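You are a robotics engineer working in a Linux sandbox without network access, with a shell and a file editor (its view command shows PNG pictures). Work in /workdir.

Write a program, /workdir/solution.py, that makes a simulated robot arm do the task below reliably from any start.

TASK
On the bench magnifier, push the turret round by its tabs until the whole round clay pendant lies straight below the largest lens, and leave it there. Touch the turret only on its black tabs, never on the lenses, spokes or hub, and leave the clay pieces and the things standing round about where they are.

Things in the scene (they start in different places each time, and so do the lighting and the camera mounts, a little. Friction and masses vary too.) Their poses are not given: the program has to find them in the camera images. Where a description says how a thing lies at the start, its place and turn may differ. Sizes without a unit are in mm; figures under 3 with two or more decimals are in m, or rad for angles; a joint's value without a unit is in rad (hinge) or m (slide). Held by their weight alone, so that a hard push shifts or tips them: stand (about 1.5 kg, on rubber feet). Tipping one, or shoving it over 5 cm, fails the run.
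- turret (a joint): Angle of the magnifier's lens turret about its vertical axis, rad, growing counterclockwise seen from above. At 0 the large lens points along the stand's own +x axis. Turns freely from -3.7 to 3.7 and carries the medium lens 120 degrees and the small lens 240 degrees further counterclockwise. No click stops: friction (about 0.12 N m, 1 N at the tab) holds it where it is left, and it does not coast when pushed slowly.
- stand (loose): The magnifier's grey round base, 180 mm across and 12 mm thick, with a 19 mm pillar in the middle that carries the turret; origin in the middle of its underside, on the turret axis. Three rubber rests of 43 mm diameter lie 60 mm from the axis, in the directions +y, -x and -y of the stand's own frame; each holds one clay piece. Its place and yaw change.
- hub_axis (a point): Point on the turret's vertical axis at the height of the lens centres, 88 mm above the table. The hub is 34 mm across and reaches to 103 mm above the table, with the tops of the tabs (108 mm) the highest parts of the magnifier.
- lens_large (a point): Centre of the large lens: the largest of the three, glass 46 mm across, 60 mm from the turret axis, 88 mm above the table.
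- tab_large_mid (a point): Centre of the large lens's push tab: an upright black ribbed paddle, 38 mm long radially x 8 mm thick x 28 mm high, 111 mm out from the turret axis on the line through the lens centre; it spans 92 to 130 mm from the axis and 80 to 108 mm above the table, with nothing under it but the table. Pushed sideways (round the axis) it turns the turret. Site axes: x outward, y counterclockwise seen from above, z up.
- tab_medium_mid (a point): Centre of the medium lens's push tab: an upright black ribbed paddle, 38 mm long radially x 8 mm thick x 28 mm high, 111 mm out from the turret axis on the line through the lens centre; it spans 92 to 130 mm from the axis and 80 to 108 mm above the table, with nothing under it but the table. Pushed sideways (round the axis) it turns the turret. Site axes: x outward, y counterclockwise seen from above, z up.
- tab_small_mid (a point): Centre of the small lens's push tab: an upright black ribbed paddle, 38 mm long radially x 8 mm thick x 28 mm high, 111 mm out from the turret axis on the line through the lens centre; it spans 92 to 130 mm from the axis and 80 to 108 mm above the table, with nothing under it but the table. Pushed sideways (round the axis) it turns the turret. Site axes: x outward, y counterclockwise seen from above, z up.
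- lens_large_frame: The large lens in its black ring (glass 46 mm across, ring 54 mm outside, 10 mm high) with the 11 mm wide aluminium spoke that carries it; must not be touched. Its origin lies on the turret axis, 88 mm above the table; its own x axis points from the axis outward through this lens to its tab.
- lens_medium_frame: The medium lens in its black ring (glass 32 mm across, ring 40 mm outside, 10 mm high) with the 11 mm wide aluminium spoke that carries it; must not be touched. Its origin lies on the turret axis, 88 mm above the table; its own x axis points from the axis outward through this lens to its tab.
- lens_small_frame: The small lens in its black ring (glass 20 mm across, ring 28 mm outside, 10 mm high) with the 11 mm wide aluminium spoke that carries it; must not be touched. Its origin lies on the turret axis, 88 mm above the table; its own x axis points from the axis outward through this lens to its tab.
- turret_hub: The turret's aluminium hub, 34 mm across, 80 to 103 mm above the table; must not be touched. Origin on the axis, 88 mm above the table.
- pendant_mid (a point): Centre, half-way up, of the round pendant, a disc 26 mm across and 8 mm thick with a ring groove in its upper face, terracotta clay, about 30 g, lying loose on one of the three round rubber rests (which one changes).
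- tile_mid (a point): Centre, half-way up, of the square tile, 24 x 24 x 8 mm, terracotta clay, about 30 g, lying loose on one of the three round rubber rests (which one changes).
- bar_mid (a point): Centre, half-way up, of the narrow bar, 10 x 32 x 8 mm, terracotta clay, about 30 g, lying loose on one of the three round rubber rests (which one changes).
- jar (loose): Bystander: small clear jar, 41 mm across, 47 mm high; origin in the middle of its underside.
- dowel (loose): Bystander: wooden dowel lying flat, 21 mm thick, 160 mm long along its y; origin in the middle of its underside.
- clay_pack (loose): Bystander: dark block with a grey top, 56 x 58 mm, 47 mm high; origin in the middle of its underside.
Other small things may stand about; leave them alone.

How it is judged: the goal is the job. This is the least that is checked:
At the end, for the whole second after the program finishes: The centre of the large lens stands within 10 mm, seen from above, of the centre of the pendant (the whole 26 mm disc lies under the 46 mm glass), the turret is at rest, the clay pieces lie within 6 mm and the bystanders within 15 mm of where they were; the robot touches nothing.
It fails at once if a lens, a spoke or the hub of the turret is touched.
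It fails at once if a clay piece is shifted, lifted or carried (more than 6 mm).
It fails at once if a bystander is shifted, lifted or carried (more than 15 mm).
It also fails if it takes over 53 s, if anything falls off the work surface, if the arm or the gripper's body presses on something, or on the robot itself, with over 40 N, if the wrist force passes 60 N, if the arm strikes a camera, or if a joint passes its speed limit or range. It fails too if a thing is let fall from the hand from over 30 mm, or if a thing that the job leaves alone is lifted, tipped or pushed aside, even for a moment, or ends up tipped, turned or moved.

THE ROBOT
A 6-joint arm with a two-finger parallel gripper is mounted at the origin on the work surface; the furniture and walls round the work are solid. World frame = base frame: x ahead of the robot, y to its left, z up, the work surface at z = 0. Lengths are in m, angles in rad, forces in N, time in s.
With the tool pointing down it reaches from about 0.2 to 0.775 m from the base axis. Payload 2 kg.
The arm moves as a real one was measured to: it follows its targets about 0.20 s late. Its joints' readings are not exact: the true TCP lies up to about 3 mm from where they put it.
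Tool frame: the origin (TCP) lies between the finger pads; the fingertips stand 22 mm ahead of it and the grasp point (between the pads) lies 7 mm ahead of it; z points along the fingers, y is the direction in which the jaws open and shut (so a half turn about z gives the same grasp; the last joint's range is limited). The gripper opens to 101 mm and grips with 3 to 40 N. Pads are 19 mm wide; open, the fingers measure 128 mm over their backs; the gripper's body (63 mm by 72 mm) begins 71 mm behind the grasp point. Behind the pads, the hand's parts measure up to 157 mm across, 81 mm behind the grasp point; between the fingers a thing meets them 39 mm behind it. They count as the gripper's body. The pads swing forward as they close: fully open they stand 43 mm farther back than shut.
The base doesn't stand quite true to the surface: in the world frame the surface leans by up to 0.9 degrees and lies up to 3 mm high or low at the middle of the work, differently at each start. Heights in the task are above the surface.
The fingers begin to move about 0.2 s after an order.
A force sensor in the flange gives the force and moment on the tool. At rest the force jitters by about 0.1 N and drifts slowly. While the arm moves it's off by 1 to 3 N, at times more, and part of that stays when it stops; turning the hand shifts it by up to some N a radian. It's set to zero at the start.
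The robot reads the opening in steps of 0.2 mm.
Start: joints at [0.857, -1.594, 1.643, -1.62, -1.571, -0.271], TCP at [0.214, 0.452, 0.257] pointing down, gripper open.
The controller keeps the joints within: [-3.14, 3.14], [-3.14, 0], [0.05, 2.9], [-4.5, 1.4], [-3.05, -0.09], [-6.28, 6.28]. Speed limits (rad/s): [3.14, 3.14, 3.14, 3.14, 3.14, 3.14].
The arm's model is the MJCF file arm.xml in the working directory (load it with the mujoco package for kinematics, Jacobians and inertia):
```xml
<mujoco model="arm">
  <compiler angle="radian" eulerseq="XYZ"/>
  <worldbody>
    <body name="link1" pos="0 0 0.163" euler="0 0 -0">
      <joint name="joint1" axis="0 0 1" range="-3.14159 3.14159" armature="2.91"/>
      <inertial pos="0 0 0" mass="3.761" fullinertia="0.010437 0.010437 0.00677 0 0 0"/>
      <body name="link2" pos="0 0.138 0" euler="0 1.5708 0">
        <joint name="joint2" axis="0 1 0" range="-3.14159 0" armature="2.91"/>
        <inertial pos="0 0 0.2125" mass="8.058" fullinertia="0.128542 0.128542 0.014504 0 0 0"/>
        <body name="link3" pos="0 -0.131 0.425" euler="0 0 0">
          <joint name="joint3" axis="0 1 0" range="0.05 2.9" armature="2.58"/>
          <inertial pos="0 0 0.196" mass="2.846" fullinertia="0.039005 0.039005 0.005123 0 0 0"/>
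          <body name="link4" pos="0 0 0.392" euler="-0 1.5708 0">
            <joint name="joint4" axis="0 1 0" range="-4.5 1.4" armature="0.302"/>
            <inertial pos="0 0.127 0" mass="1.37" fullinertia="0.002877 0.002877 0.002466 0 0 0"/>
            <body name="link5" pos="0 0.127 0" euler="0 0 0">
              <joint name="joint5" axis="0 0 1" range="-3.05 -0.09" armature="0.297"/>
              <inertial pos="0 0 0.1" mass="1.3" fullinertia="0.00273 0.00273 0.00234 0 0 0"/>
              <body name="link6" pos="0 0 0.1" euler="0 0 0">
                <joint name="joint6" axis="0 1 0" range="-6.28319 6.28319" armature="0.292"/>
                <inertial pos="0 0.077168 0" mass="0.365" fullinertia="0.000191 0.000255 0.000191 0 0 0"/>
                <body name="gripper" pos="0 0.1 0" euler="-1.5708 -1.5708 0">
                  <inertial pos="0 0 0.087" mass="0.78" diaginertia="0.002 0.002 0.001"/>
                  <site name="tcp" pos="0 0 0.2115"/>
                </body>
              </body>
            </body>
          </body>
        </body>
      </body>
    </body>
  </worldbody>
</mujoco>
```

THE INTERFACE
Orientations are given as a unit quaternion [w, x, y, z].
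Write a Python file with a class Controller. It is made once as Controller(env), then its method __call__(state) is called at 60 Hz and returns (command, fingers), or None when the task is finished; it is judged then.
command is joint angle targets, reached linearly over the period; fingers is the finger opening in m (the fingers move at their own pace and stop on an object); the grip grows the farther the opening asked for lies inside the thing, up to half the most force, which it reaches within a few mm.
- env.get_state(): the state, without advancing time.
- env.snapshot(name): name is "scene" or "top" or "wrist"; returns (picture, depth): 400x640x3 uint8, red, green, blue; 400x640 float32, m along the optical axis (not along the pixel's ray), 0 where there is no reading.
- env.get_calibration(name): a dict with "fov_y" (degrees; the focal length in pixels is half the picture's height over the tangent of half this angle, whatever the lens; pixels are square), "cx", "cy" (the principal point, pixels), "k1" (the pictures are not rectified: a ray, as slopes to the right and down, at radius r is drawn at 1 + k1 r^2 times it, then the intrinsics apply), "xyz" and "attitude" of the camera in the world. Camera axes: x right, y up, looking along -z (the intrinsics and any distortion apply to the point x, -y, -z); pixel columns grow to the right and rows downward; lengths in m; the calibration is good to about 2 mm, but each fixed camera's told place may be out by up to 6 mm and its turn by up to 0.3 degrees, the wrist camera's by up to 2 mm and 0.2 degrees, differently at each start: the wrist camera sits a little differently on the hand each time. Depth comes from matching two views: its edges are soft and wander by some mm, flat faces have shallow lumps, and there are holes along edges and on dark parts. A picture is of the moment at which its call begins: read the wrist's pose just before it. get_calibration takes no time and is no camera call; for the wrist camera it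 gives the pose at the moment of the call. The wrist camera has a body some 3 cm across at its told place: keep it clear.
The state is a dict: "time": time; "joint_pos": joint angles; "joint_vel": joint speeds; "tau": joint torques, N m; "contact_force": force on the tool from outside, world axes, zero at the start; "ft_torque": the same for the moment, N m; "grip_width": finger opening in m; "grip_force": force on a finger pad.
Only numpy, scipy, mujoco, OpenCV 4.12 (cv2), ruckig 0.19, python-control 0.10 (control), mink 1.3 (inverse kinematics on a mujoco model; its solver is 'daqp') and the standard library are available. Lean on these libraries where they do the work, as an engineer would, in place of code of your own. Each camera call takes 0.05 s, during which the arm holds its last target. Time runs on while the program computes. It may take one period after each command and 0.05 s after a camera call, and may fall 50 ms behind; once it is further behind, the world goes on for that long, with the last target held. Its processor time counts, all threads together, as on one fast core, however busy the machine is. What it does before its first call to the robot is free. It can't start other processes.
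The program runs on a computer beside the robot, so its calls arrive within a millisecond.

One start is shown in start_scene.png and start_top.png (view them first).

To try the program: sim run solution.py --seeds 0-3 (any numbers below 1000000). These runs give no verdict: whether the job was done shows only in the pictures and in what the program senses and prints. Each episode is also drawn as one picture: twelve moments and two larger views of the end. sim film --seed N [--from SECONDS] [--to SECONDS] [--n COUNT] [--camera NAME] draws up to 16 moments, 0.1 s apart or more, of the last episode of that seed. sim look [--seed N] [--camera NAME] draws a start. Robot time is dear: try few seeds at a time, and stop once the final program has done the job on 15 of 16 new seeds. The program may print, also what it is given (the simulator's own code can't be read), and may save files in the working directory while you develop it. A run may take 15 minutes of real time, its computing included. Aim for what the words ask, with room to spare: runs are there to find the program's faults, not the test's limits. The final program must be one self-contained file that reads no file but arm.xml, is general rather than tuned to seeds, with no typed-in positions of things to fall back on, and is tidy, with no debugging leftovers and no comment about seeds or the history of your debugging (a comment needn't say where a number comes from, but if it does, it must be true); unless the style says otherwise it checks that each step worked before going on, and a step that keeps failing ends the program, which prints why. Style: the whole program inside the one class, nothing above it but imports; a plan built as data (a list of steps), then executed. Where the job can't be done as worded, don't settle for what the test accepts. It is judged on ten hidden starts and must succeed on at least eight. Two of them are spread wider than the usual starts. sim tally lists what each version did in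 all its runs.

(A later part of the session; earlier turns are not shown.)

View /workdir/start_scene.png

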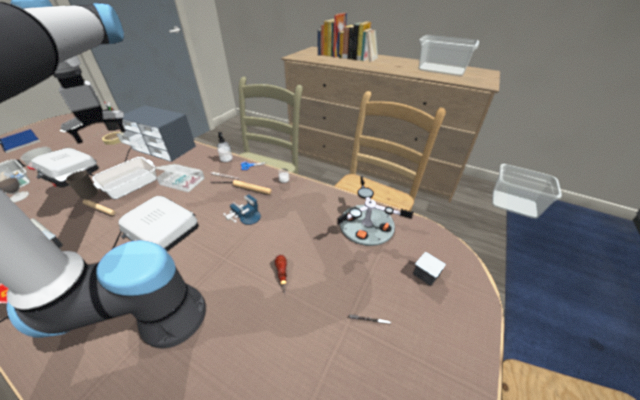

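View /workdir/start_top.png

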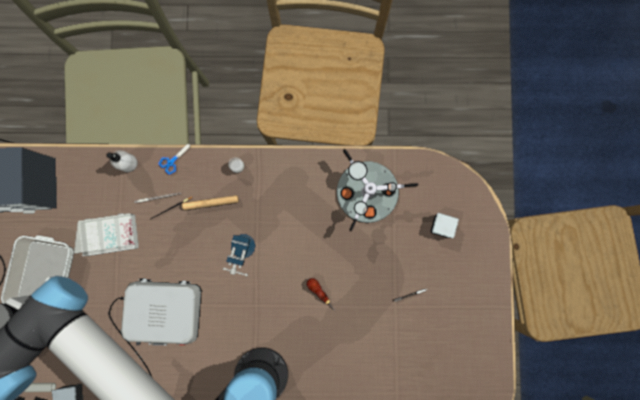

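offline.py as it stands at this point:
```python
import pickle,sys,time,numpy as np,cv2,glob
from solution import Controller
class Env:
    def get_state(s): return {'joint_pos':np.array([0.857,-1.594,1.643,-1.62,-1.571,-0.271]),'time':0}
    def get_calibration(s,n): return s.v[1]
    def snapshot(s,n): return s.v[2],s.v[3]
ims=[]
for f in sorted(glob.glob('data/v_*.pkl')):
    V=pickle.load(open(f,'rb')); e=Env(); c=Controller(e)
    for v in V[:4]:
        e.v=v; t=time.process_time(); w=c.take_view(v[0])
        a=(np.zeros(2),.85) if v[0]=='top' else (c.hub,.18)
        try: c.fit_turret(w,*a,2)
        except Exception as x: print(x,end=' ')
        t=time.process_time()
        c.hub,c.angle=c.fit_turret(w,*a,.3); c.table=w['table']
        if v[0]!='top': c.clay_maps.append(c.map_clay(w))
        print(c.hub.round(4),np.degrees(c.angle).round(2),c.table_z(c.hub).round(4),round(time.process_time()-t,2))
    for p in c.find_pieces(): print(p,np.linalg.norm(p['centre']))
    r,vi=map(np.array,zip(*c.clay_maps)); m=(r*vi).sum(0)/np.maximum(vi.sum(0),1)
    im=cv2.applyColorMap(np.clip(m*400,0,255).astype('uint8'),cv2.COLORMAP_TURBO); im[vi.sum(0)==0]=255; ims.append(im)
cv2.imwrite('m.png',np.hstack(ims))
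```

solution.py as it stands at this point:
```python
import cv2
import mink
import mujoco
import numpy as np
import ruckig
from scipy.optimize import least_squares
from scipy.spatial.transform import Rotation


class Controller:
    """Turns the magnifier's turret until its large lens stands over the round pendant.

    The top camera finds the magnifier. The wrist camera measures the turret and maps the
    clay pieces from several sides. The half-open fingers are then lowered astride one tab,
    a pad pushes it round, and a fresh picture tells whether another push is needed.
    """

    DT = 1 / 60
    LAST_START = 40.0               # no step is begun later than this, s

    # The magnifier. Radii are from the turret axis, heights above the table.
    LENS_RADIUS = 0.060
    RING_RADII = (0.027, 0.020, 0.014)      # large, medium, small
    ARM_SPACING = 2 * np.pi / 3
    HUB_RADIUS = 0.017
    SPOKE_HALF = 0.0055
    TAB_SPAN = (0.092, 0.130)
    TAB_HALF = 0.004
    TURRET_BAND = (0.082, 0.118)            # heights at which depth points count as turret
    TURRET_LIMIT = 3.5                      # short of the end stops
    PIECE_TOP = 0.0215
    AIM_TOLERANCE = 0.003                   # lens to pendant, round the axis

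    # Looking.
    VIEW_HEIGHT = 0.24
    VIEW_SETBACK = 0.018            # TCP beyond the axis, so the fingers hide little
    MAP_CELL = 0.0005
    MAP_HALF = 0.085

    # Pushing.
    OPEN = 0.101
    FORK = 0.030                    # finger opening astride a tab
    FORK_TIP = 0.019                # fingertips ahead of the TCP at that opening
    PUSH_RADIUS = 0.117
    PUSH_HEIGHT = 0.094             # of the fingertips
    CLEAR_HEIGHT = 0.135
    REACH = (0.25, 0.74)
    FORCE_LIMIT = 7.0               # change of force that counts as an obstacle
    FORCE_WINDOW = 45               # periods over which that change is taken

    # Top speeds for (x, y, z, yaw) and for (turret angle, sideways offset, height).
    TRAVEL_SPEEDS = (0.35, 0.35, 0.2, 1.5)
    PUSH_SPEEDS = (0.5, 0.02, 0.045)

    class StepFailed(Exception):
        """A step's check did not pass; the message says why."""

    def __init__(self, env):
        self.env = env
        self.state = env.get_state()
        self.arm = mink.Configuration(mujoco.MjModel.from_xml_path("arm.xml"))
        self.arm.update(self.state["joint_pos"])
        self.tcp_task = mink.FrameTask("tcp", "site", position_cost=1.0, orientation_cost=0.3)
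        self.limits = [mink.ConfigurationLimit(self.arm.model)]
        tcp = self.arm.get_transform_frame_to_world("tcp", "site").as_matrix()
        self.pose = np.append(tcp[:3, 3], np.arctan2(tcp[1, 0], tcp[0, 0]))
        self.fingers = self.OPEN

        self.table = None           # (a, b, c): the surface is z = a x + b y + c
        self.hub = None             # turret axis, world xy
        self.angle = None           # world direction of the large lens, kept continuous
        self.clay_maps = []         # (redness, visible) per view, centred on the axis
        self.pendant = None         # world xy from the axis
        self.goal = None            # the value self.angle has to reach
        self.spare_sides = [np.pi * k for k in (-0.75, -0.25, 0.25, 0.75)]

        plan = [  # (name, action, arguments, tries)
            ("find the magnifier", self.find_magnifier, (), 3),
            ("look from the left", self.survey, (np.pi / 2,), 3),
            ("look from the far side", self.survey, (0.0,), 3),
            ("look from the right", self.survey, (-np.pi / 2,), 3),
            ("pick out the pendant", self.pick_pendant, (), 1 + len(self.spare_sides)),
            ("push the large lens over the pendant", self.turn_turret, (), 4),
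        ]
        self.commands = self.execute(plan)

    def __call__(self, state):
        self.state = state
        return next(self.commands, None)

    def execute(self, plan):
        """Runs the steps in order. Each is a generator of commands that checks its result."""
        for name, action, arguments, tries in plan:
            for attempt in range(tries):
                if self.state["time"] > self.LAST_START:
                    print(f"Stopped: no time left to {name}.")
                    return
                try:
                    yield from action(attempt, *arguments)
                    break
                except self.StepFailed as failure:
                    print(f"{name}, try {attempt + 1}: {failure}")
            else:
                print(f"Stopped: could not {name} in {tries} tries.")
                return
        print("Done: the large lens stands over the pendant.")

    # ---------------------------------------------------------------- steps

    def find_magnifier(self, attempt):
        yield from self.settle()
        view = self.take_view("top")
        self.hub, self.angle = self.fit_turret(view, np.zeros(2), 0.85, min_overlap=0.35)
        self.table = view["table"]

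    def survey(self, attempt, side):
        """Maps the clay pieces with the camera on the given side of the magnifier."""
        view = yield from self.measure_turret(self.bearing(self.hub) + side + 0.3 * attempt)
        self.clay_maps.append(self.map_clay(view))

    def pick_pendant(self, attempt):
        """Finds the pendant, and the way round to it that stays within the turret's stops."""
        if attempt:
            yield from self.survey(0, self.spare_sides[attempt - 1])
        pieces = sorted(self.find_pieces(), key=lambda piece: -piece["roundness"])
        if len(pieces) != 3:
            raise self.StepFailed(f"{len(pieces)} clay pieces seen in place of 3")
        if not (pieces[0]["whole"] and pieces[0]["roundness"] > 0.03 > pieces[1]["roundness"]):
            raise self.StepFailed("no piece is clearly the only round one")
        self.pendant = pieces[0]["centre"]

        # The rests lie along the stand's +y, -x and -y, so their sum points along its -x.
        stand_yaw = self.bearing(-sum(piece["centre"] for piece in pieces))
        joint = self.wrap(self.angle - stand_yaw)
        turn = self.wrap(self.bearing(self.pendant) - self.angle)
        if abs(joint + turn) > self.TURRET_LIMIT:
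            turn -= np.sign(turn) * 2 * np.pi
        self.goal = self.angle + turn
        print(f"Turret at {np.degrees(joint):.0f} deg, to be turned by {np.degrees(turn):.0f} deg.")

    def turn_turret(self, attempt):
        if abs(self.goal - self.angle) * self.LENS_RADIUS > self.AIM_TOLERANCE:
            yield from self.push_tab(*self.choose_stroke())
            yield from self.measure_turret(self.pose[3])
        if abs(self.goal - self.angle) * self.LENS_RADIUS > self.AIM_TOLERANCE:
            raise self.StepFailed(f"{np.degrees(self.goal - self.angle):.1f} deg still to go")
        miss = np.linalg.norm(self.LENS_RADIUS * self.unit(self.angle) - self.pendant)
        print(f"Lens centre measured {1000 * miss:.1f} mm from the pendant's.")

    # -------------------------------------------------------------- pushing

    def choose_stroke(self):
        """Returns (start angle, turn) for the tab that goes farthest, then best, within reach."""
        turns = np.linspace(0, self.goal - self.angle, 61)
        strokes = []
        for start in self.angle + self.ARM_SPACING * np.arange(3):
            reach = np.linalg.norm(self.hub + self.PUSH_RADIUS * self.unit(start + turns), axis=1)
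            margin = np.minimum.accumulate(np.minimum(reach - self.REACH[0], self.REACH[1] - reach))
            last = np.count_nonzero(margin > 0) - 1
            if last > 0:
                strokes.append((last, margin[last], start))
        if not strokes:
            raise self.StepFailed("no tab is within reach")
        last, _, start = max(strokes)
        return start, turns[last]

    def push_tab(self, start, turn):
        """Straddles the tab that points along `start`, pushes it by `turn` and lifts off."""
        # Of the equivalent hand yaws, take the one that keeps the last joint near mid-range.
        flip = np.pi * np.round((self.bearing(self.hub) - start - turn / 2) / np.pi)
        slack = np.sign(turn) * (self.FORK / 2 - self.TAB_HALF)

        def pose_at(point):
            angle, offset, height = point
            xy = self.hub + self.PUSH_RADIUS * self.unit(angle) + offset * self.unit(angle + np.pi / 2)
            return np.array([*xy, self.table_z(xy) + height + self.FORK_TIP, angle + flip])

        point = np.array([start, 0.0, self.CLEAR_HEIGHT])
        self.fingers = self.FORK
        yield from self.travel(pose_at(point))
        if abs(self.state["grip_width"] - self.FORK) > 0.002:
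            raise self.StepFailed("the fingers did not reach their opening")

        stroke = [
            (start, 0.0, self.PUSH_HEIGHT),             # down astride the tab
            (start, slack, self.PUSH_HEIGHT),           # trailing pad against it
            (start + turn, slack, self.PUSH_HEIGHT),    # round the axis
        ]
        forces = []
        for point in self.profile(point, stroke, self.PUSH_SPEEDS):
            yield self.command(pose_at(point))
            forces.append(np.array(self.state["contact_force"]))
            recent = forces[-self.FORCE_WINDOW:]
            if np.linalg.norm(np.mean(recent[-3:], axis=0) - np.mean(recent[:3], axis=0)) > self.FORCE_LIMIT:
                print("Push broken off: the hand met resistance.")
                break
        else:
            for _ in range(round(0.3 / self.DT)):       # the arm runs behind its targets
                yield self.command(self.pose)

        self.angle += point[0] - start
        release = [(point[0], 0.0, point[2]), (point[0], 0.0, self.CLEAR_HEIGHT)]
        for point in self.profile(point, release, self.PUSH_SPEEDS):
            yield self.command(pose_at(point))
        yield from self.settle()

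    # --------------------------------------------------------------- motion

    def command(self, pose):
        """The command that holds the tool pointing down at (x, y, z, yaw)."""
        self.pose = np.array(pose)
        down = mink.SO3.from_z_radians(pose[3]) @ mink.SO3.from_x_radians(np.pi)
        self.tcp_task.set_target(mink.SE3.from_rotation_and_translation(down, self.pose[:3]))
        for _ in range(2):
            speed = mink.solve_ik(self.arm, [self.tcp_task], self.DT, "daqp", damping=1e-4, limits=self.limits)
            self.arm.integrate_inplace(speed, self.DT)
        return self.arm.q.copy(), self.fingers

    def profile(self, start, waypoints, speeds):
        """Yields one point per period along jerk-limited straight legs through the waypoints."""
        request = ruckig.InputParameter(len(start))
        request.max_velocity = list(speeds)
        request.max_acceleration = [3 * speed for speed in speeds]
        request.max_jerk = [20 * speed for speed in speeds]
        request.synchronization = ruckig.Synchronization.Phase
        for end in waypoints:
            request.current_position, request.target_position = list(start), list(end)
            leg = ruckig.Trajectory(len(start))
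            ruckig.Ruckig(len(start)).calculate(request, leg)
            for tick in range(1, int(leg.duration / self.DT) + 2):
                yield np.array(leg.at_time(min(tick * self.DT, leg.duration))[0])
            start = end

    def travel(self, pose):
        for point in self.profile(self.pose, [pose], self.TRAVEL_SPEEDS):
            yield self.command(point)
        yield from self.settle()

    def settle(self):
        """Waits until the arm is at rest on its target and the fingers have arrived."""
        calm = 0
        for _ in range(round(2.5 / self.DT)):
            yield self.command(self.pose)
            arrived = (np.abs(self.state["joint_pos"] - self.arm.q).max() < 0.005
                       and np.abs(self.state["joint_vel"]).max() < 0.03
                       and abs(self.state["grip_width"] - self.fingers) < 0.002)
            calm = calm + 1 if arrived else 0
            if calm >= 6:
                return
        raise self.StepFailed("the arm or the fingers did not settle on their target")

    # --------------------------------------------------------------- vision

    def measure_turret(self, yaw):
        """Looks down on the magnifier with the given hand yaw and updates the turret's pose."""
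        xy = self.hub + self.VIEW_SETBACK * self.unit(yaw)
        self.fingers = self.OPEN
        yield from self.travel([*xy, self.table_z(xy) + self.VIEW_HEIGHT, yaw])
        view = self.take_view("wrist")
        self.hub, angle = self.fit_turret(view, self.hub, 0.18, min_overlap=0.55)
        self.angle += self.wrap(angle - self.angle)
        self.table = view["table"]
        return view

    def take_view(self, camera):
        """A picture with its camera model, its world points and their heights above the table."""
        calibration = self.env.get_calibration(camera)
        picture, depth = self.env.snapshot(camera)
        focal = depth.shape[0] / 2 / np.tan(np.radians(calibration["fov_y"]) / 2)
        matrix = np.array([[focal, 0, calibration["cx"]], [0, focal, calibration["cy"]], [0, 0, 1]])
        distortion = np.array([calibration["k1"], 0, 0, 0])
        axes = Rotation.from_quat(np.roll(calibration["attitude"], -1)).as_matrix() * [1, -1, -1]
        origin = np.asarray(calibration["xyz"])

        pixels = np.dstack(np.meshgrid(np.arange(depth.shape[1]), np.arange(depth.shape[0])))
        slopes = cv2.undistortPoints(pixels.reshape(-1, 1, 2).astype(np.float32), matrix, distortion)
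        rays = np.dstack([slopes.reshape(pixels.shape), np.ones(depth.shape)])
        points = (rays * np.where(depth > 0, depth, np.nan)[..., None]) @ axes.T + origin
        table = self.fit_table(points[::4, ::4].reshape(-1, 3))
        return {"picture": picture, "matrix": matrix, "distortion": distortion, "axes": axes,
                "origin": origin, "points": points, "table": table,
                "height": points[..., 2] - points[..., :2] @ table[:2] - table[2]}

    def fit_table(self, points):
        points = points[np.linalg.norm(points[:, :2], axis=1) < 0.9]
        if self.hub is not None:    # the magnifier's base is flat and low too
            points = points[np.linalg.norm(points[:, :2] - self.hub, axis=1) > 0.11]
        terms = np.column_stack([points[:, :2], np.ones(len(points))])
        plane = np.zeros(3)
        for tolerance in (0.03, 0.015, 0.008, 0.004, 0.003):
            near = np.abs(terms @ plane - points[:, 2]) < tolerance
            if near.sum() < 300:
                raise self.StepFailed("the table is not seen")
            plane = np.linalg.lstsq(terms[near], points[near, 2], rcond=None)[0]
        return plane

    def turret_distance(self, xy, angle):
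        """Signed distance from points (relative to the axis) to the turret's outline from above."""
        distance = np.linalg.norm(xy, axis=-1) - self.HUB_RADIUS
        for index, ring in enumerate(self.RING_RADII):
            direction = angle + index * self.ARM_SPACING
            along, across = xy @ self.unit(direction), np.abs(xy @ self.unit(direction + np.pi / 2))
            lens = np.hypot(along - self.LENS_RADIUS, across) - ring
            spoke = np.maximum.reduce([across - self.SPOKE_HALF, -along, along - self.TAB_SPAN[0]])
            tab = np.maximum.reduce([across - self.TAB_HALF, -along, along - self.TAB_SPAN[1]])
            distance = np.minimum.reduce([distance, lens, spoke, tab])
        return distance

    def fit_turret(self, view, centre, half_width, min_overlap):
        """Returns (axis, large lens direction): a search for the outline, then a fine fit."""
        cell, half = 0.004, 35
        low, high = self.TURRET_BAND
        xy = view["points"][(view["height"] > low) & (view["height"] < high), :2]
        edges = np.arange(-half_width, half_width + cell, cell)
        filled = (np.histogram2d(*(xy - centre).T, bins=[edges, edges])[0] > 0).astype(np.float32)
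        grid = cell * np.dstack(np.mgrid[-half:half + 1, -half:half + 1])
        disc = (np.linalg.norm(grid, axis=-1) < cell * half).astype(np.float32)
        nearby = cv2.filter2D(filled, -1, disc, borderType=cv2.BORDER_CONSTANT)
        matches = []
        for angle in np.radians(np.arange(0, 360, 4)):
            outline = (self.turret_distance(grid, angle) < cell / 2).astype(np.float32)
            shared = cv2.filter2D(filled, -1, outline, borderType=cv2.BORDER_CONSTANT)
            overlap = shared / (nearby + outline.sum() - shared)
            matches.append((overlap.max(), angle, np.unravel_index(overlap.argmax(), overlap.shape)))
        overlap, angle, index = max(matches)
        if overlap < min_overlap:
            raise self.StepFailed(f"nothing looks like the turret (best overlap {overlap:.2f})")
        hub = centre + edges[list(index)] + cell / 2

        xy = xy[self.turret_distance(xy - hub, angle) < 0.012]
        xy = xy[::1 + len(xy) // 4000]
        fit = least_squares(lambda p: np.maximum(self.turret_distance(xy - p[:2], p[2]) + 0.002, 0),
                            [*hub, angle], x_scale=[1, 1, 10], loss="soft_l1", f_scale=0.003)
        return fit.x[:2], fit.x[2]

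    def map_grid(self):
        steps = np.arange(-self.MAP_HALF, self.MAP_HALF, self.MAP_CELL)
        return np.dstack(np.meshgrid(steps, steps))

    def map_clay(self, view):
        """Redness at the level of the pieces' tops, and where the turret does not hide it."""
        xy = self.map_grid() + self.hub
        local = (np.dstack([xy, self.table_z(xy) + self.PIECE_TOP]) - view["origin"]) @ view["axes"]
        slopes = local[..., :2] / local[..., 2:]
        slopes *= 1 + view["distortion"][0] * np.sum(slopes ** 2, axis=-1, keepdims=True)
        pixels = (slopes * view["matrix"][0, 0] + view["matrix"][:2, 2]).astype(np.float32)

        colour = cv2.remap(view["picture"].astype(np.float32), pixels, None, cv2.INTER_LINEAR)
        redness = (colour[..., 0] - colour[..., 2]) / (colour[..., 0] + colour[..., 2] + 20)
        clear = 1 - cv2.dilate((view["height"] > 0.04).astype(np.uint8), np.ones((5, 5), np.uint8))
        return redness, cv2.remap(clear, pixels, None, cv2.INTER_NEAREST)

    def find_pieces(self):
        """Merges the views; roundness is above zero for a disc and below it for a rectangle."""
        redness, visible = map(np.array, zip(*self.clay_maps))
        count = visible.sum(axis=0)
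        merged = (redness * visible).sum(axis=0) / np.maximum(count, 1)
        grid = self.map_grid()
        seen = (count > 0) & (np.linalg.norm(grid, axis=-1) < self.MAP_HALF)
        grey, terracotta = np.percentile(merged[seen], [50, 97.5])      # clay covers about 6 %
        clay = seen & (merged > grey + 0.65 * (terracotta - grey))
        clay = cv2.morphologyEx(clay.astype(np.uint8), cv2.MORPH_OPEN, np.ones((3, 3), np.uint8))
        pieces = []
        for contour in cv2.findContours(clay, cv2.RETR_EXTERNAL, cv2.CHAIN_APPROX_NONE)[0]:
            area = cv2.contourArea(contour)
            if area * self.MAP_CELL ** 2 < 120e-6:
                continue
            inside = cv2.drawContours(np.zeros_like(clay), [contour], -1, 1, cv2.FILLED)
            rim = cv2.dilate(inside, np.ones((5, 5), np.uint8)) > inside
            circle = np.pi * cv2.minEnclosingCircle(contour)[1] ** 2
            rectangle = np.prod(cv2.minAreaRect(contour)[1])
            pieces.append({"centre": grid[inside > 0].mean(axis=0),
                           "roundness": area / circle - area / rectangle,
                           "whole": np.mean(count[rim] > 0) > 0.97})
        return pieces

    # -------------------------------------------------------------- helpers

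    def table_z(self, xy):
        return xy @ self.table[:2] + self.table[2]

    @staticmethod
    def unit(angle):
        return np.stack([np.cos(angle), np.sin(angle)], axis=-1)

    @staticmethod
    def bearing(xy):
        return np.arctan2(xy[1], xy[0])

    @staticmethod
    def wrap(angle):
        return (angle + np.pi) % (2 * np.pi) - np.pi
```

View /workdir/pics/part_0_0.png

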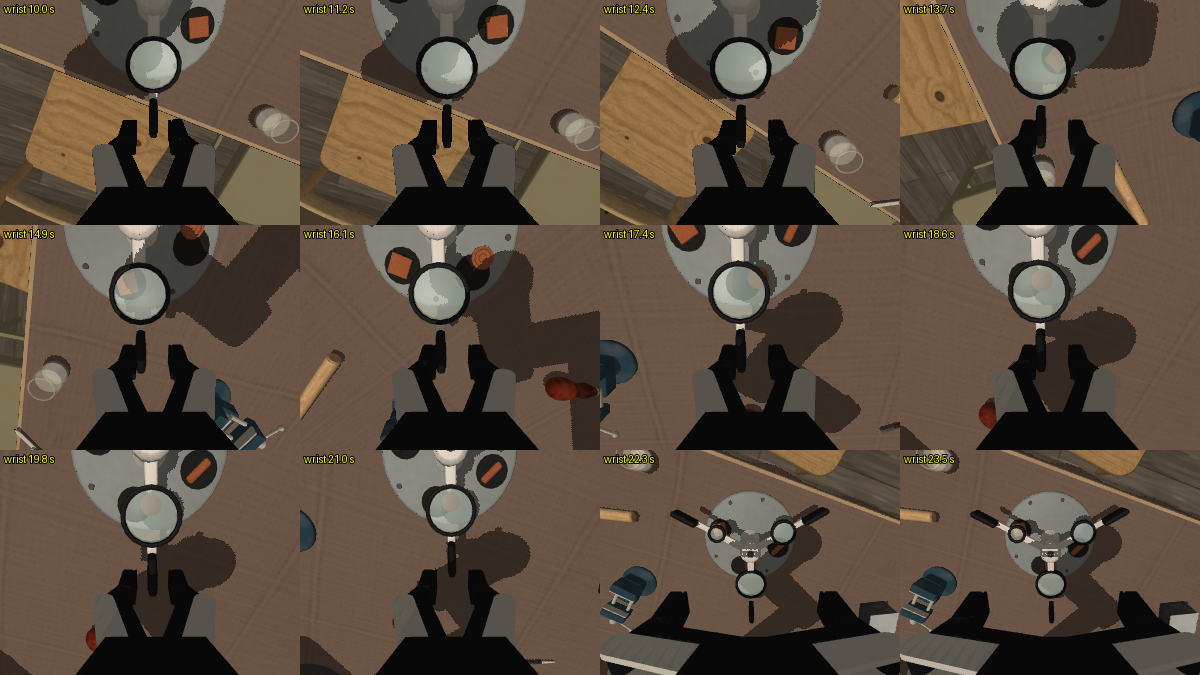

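```bash
cd /workdir; sim film --seed 0 --from 4.3 --to 16.1 --n 4 --camera wrist; sim film --seed 0 --from 0 --to 0.1 --n 1 --camera top; python -c "
import cv2
I=cv2.imread('start_top.png')[140:240,320:420];cv2.imwrite('m.png',cv2.resize(I,None,fx=7,fy=7,interpolation=cv2.INTER_CUBIC))"; ls -t pics | head -3
```

View /workdir/m.png

View /workdir/pics/part_0_1.png

```text
picture: /workdir/pics/part_1_0.png
picture: /workdir/pics/part_2_0.png
part_2_0.png
part_1_0.png
part_0_0.png
```

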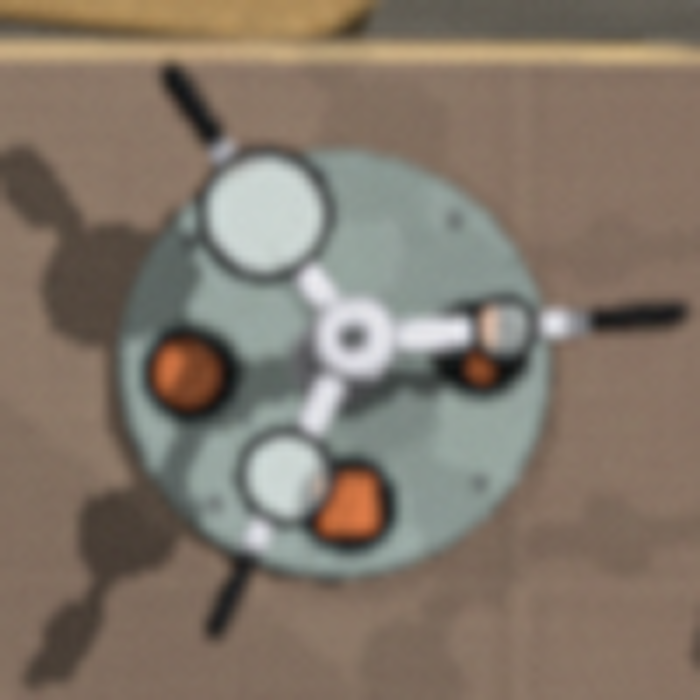

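```text
The path /workdir/pics/part_0_1.png does not exist. Please provide a valid path.
```

View /workdir/pics/part_1_0.png

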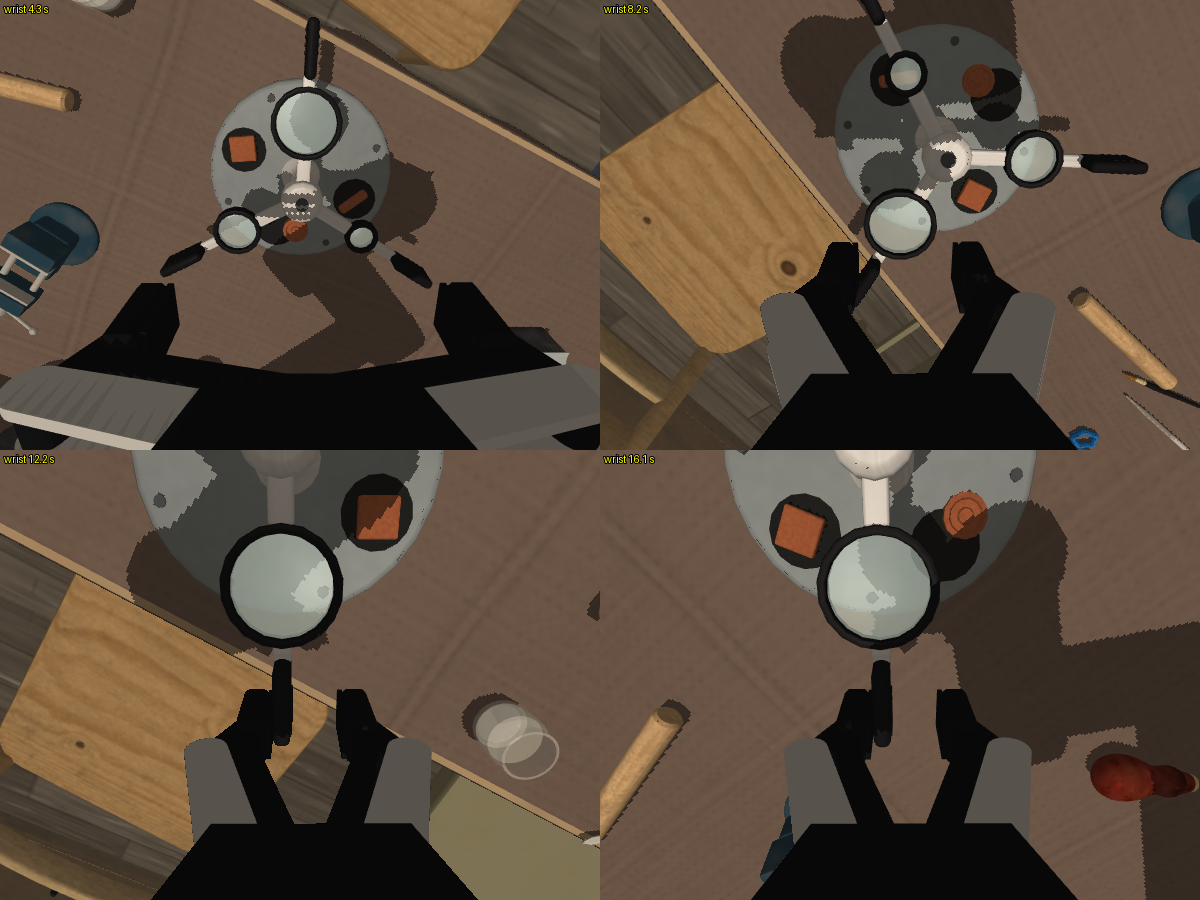

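```bash
cd /workdir; sim look --seed 0 --camera top; python -c "
import cv2,numpy as np
I=cv2.imread('pics/look_8.png')[130:250,260:380];cv2.imwrite('m.png',cv2.resize(I,None,fx=7,fy=7,interpolation=cv2.INTER_CUBIC))"; ls -t pics | head -2
```

View /workdir/pics/part_2_0.png

View /workdir/m.png

```text
picture: /workdir/pics/look_8.png
look_8.png
part_2_0.png
```

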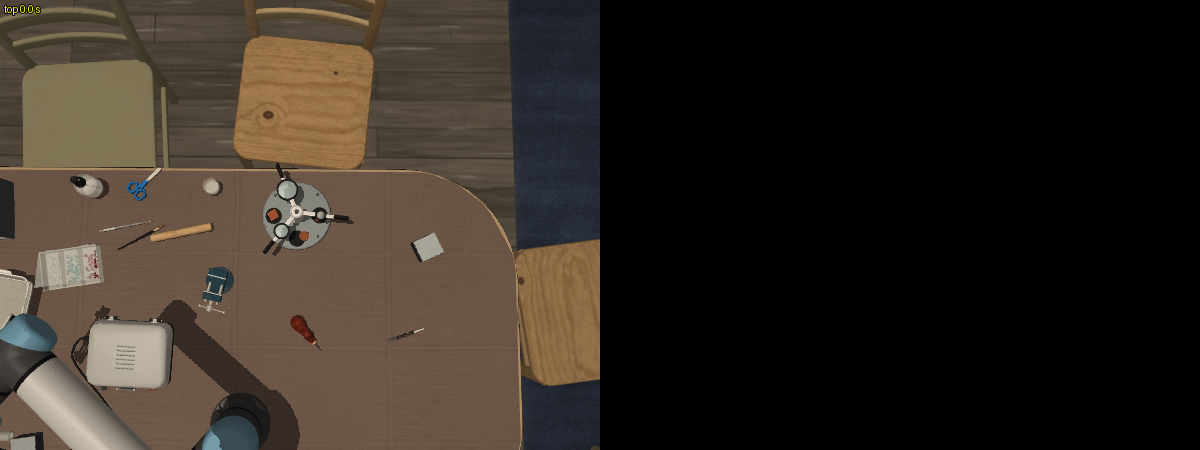

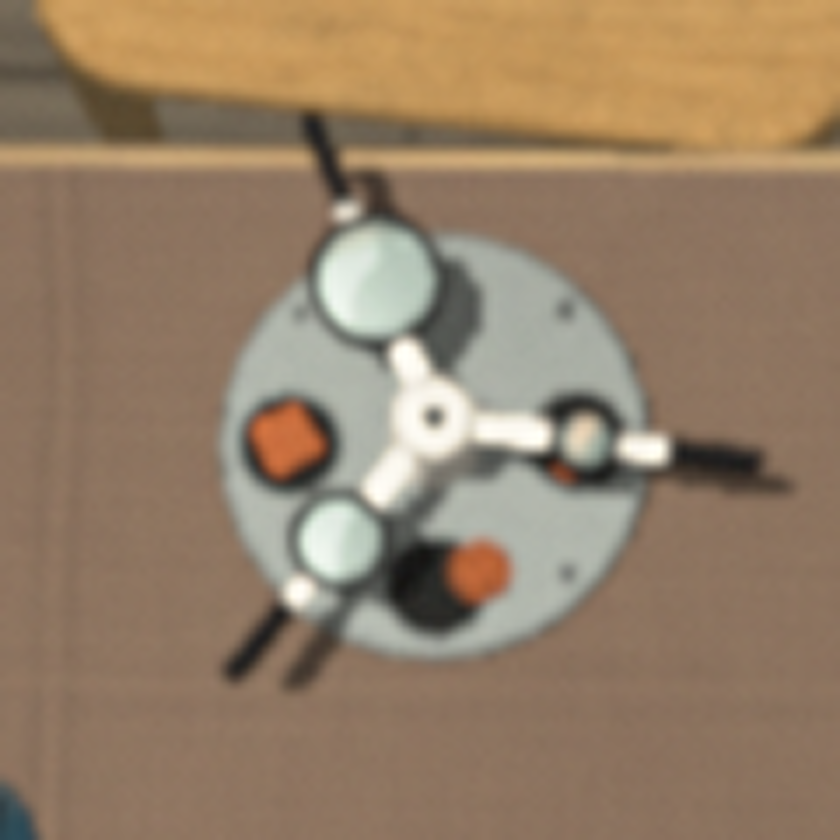

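```bash
cd /workdir; for s in $(seq 10 39); do sim look --seed $s --camera top; done | awk '{print $2}' > l.txt; python -c "
import cv2,numpy as np
T=[]
for f in open('l.txt').read().split():
  I=cv2.imread(f)[115:275,260:440];T.append(cv2.resize(I,None,fx=1.8,fy=1.8,interpolation=cv2.INTER_CUBIC))
cv2.imwrite('m.png',np.vstack([np.hstack(T[i:i+6]) for i in range(0,30,6)]))"
```

View /workdir/m.png

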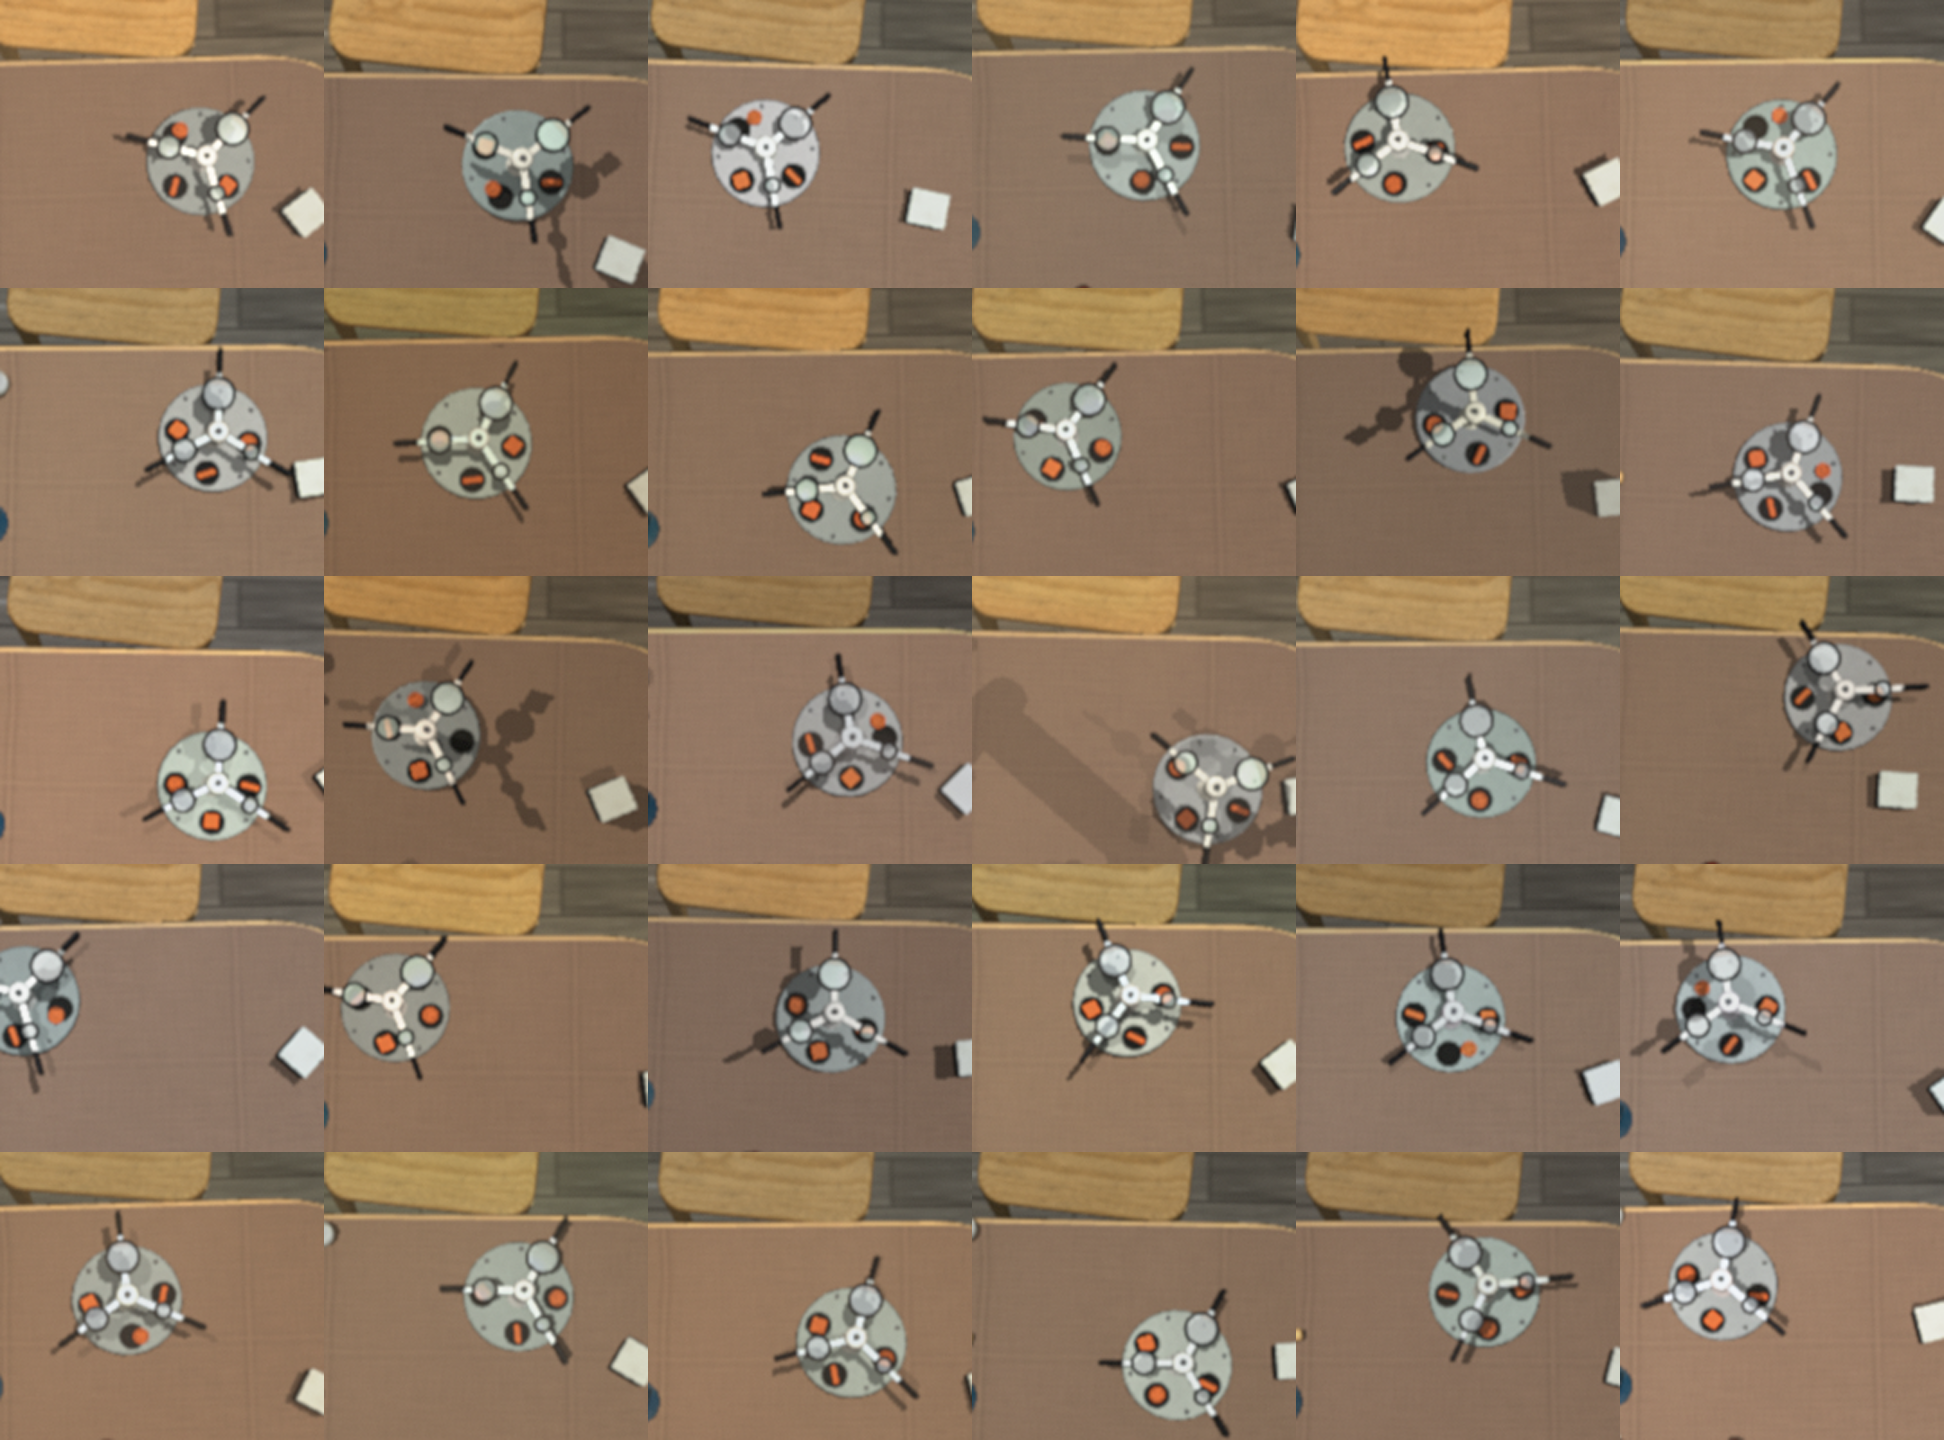

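```bash
cd /workdir; python - <<'E'
s=open('solution.py').read()
def rep(a,b):
    global s
    assert a in s,a
    s=s.replace(a,b)
rep("    TURRET_LIMIT = 3.5                      # short of the end stops\n","    REST_RADIUS = 0.0215\n    REST_TOP = 0.0135\n")
rep("    AIM_TOLERANCE = 0.003                   # lens to pendant, round the axis\n","    AIM_TOLERANCE = 0.003                   # lens to pendant, round the axis\n    MAX_MISS = 0.010                        # beyond it the disc is not wholly under the glass\n")
rep("        self.clay_maps = []         # (redness, visible) per view, centred on the axis\n","        self.views = []             # wrist views of the stand before the turret is moved\n")
rep("""            ("push the large""","""            ("choose the way round", self.choose_way, (), 3),
            ("push the large""")
rep("""self.turn_turret, (), 4),
""","""self.turn_turret, (), 4),
            ("confirm the result", self.confirm, (), 2),
""")
rep("""        self.spare_sides = [np.pi * k for k in (-0.75, -0.25, 0.25, 0.75)]
""","")
rep("1 + len(self.spare_sides)),","6),")
rep("""    MAP_CELL""","""    SPARE_SIDES = np.pi * np.array([-1.0, -0.75, -0.25, 0.25, 0.75])
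    MAP_CELL""")
a=s.index("    def survey("); b=s.index("    # -------------------------------------------------------------- pushing")
s=s[:a]+'''    def survey(self, attempt, side):
        """Takes a view with the camera on the given side of the magnifier."""
        view = yield from self.measure_turret(self.bearing(self.hub) + side + 0.3 * attempt)
        self.views.append(view)

    def pick_pendant(self, attempt):
        """Finds the round piece, wherever on the stand it lies. Each retry adds a view."""
        if attempt:
            yield from self.survey(0, self.SPARE_SIDES[attempt - 1])
        pieces = sorted(self.find_pieces(), key=lambda piece: -piece["roundness"])
        if len(pieces) < 2 or not pieces[0]["roundness"] > 0.07 > pieces[1]["roundness"]:
            raise self.StepFailed("no piece is clearly the only round one")
        if not pieces[0]["whole"]:
            raise self.StepFailed("the round piece is partly hidden")
        self.pendant = pieces[0]["centre"]

    def choose_way(self, attempt):
        """Turns within half a turn of the stand's +x axis, which keeps off the end stops."""
        if attempt:
            yield from self.survey(0, self.SPARE_SIDES[-attempt])
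        stand_yaw = self.find_stand_yaw()
        start = self.wrap(self.angle - stand_yaw)
        end = self.wrap(self.bearing(self.pendant) - stand_yaw)
        self.goal = self.angle + end - start
        print(f"Turning the turret from {np.degrees(start):.0f} to {np.degrees(end):.0f} degrees.")

    def turn_turret(self, attempt):
        if abs(self.goal - self.angle) * self.LENS_RADIUS > self.AIM_TOLERANCE:
            yield from self.push_tab(*self.choose_stroke())
            yield from self.measure_turret(self.pose[3])
        if abs(self.goal - self.angle) * self.LENS_RADIUS > self.AIM_TOLERANCE:
            raise self.StepFailed(f"{np.degrees(self.goal - self.angle):.1f} degrees still to go")

    def confirm(self, attempt):
        """A second look: the turret has stayed put and the pendant is wholly under the glass."""
        yield from self.measure_turret(self.pose[3])
        miss = np.linalg.norm(self.LENS_RADIUS * self.unit(self.angle) - self.pendant)
        print(f"Lens centre measured {1000 * miss:.1f} mm from the pendant's.")
        if miss > self.MAX_MISS:
            raise self.StepFailed("the pendant is not wholly under the large lens")

'''+s[b:]
rep("""        self.table = view["table"]
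        return view
""","""        self.table = view["table"]
        return {**view, "hub": self.hub}
""")
a=s.index("    def map_grid("); b=s.index("        seen = (count > 0)")
s=s[:a]+'''    def sample(self, view, offsets, height):
        """Colours at a grid of offsets from the axis, and where the turret does not hide them."""
        xy = offsets + view["hub"]
        z = xy @ view["table"][:2] + view["table"][2] + height
        local = (np.dstack([xy, z]) - view["origin"]) @ view["axes"]
        slopes = local[..., :2] / local[..., 2:]
        slopes *= 1 + view["distortion"][0] * np.sum(slopes ** 2, axis=-1, keepdims=True)
        pixels = (slopes * view["matrix"][0, 0] + view["matrix"][:2, 2]).astype(np.float32)
        colour = cv2.remap(view["picture"].astype(np.float32), pixels, None, cv2.INTER_LINEAR)
        clear = 1 - cv2.dilate((view["height"] > 0.04).astype(np.uint8), np.ones((5, 5), np.uint8))
        return colour, cv2.remap(clear, pixels, None, cv2.INTER_NEAREST) > 0

    def find_stand_yaw(self):
        """Finds the three dark rests by the step in brightness at their rims."""
        directions = np.radians(np.arange(0, 360, 2))
        centres = self.LENS_RADIUS * self.unit(directions)[:, None]
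        rim = self.unit(np.radians(np.arange(0, 360, 6)))
        steps, visible = [], []
        for view in self.views:
            inner, inner_seen = self.sample(view, centres + (self.REST_RADIUS - 0.003) * rim, self.REST_TOP)
            outer, outer_seen = self.sample(view, centres + (self.REST_RADIUS + 0.003) * rim, self.REST_TOP)
            steps.append(np.log((outer[..., 2] + 5) / (inner[..., 2] + 5)))
            visible.append(inner_seen & outer_seen)
        contrast = np.array([np.median(step[seen]) if seen.sum() > 20 else 0.0
                             for step, seen in zip(np.hstack(steps), np.hstack(visible))])
        quarter = len(directions) // 4
        weakest = np.min([np.roll(contrast, -quarter * k) for k in (1, 2, 3)], axis=0)
        if weakest.max() < 0.2:
            raise self.StepFailed("the three rests are not all seen")
        return directions[weakest.argmax()]

    def find_pieces(self):
        """Merges the views; roundness is above zero for a disc and below it for a rectangle."""
        steps = np.arange(-self.MAP_HALF, self.MAP_HALF, self.MAP_CELL)
        grid = np.dstack(np.meshgrid(steps, steps))
        samples = [self.sample(view, grid, self.PIECE_TOP) for view in self.views]
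        colour, visible = map(np.array, zip(*samples))
        redness = (colour[..., 0] - colour[..., 2]) / (colour[..., 0] + colour[..., 2] + 20)
        count = visible.sum(axis=0)
        merged = (redness * visible).sum(axis=0) / np.maximum(count, 1)
'''+s[b:]
rep("""            if area * self.MAP_CELL ** 2 < 120e-6:
                continue
""","""            if area * self.MAP_CELL ** 2 < 120e-6:
                continue
""")
rep('''"whole": np.mean(count[rim] > 0) > 0.97})''','''"whole": np.mean(count[rim] > 0) > 0.97 and area * self.MAP_CELL ** 2 > 400e-6})''')
open('solution.py','w').write(s)
E
cat > offline.py <<'E'
import pickle,sys,time,numpy as np,cv2,glob
from solution import Controller
class Env:
    def get_state(s): return {'joint_pos':np.array([0.857,-1.594,1.643,-1.62,-1.571,-0.271]),'time':0}
    def get_calibration(s,n): return s.v[1]
    def snapshot(s,n): return s.v[2],s.v[3]
for f in sorted(glob.glob('data/v_*.pkl')):
    V=pickle.load(open(f,'rb')); e=Env(); c=Controller(e)
    for v in V[:4]:
        e.v=v; w=c.take_view(v[0])
        a=(np.zeros(2),.85) if v[0]=='top' else (c.hub,.18)
        c.hub,c.angle=c.fit_turret(w,*a,.3); c.table=w['table']
        if v[0]!='top': c.views.append({**w,'hub':c.hub})
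    print([(np.degrees(c.bearing(p['centre'])).round(),round(p['roundness'],2),bool(p['whole'])) for p in c.find_pieces()],np.degrees(c.find_stand_yaw()))
# geometric visibility of a pendant
g=np.dstack(np.mgrid[-15:16,-15:16]).reshape(-1,2)*.001; g=g[np.linalg.norm(g,axis=1)<=.015]
sides=[np.pi/2,0,-np.pi/2,*c.SPARE_SIDES]
need=[]
for th in np.radians(np.arange(0,360,15)):
  for rel in np.radians(np.arange(0,360,5)):
    P=.06*c.unit(th+rel)+g; seen=np.zeros(len(P),bool); n=9
    for i,sd in enumerate(sides):
        cam=.104*c.unit(sd); H=.39
        q=lambda h:P+(cam-P)*(h-.0215)/(H-.0215)
        seen|=(c.turret_distance(q(.093),th)>.003)&(c.turret_distance(q(.083),th)>.003)
        if seen.mean()>.985 and i>=2: n=i+1;break
    need.append((round(np.degrees(rel)),n,seen.mean()))
need=np.array(need); print(np.bincount(need[:,1].astype(int))); print(np.unique(need[need[:,1]==9,0]), need[:,2].min())
E
python offline.py
```

```text
[(np.float64(86.0), np.float64(0.09), False), (np.float64(176.0), np.float64(-0.51), False), (np.float64(-93.0), np.float64(-0.23), True)] 356.0
[(np.float64(64.0), np.float64(0.16), True), (np.float64(154.0), np.float64(-0.21), True), (np.float64(-116.0), np.float64(-0.47), False)] 334.0
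[(np.float64(98.0), np.float64(-0.47), False), (np.float64(-176.0), np.float64(0.17), True), (np.float64(-85.0), np.float64(-0.22), True)] 6.000000000000001
[   0    0    0 1260  108    6    6    6    6  336]
[  0.   5.  10.  15.  20. 110. 115. 120. 125. 130. 340. 345. 350. 355.] 0.44650499286733236
```

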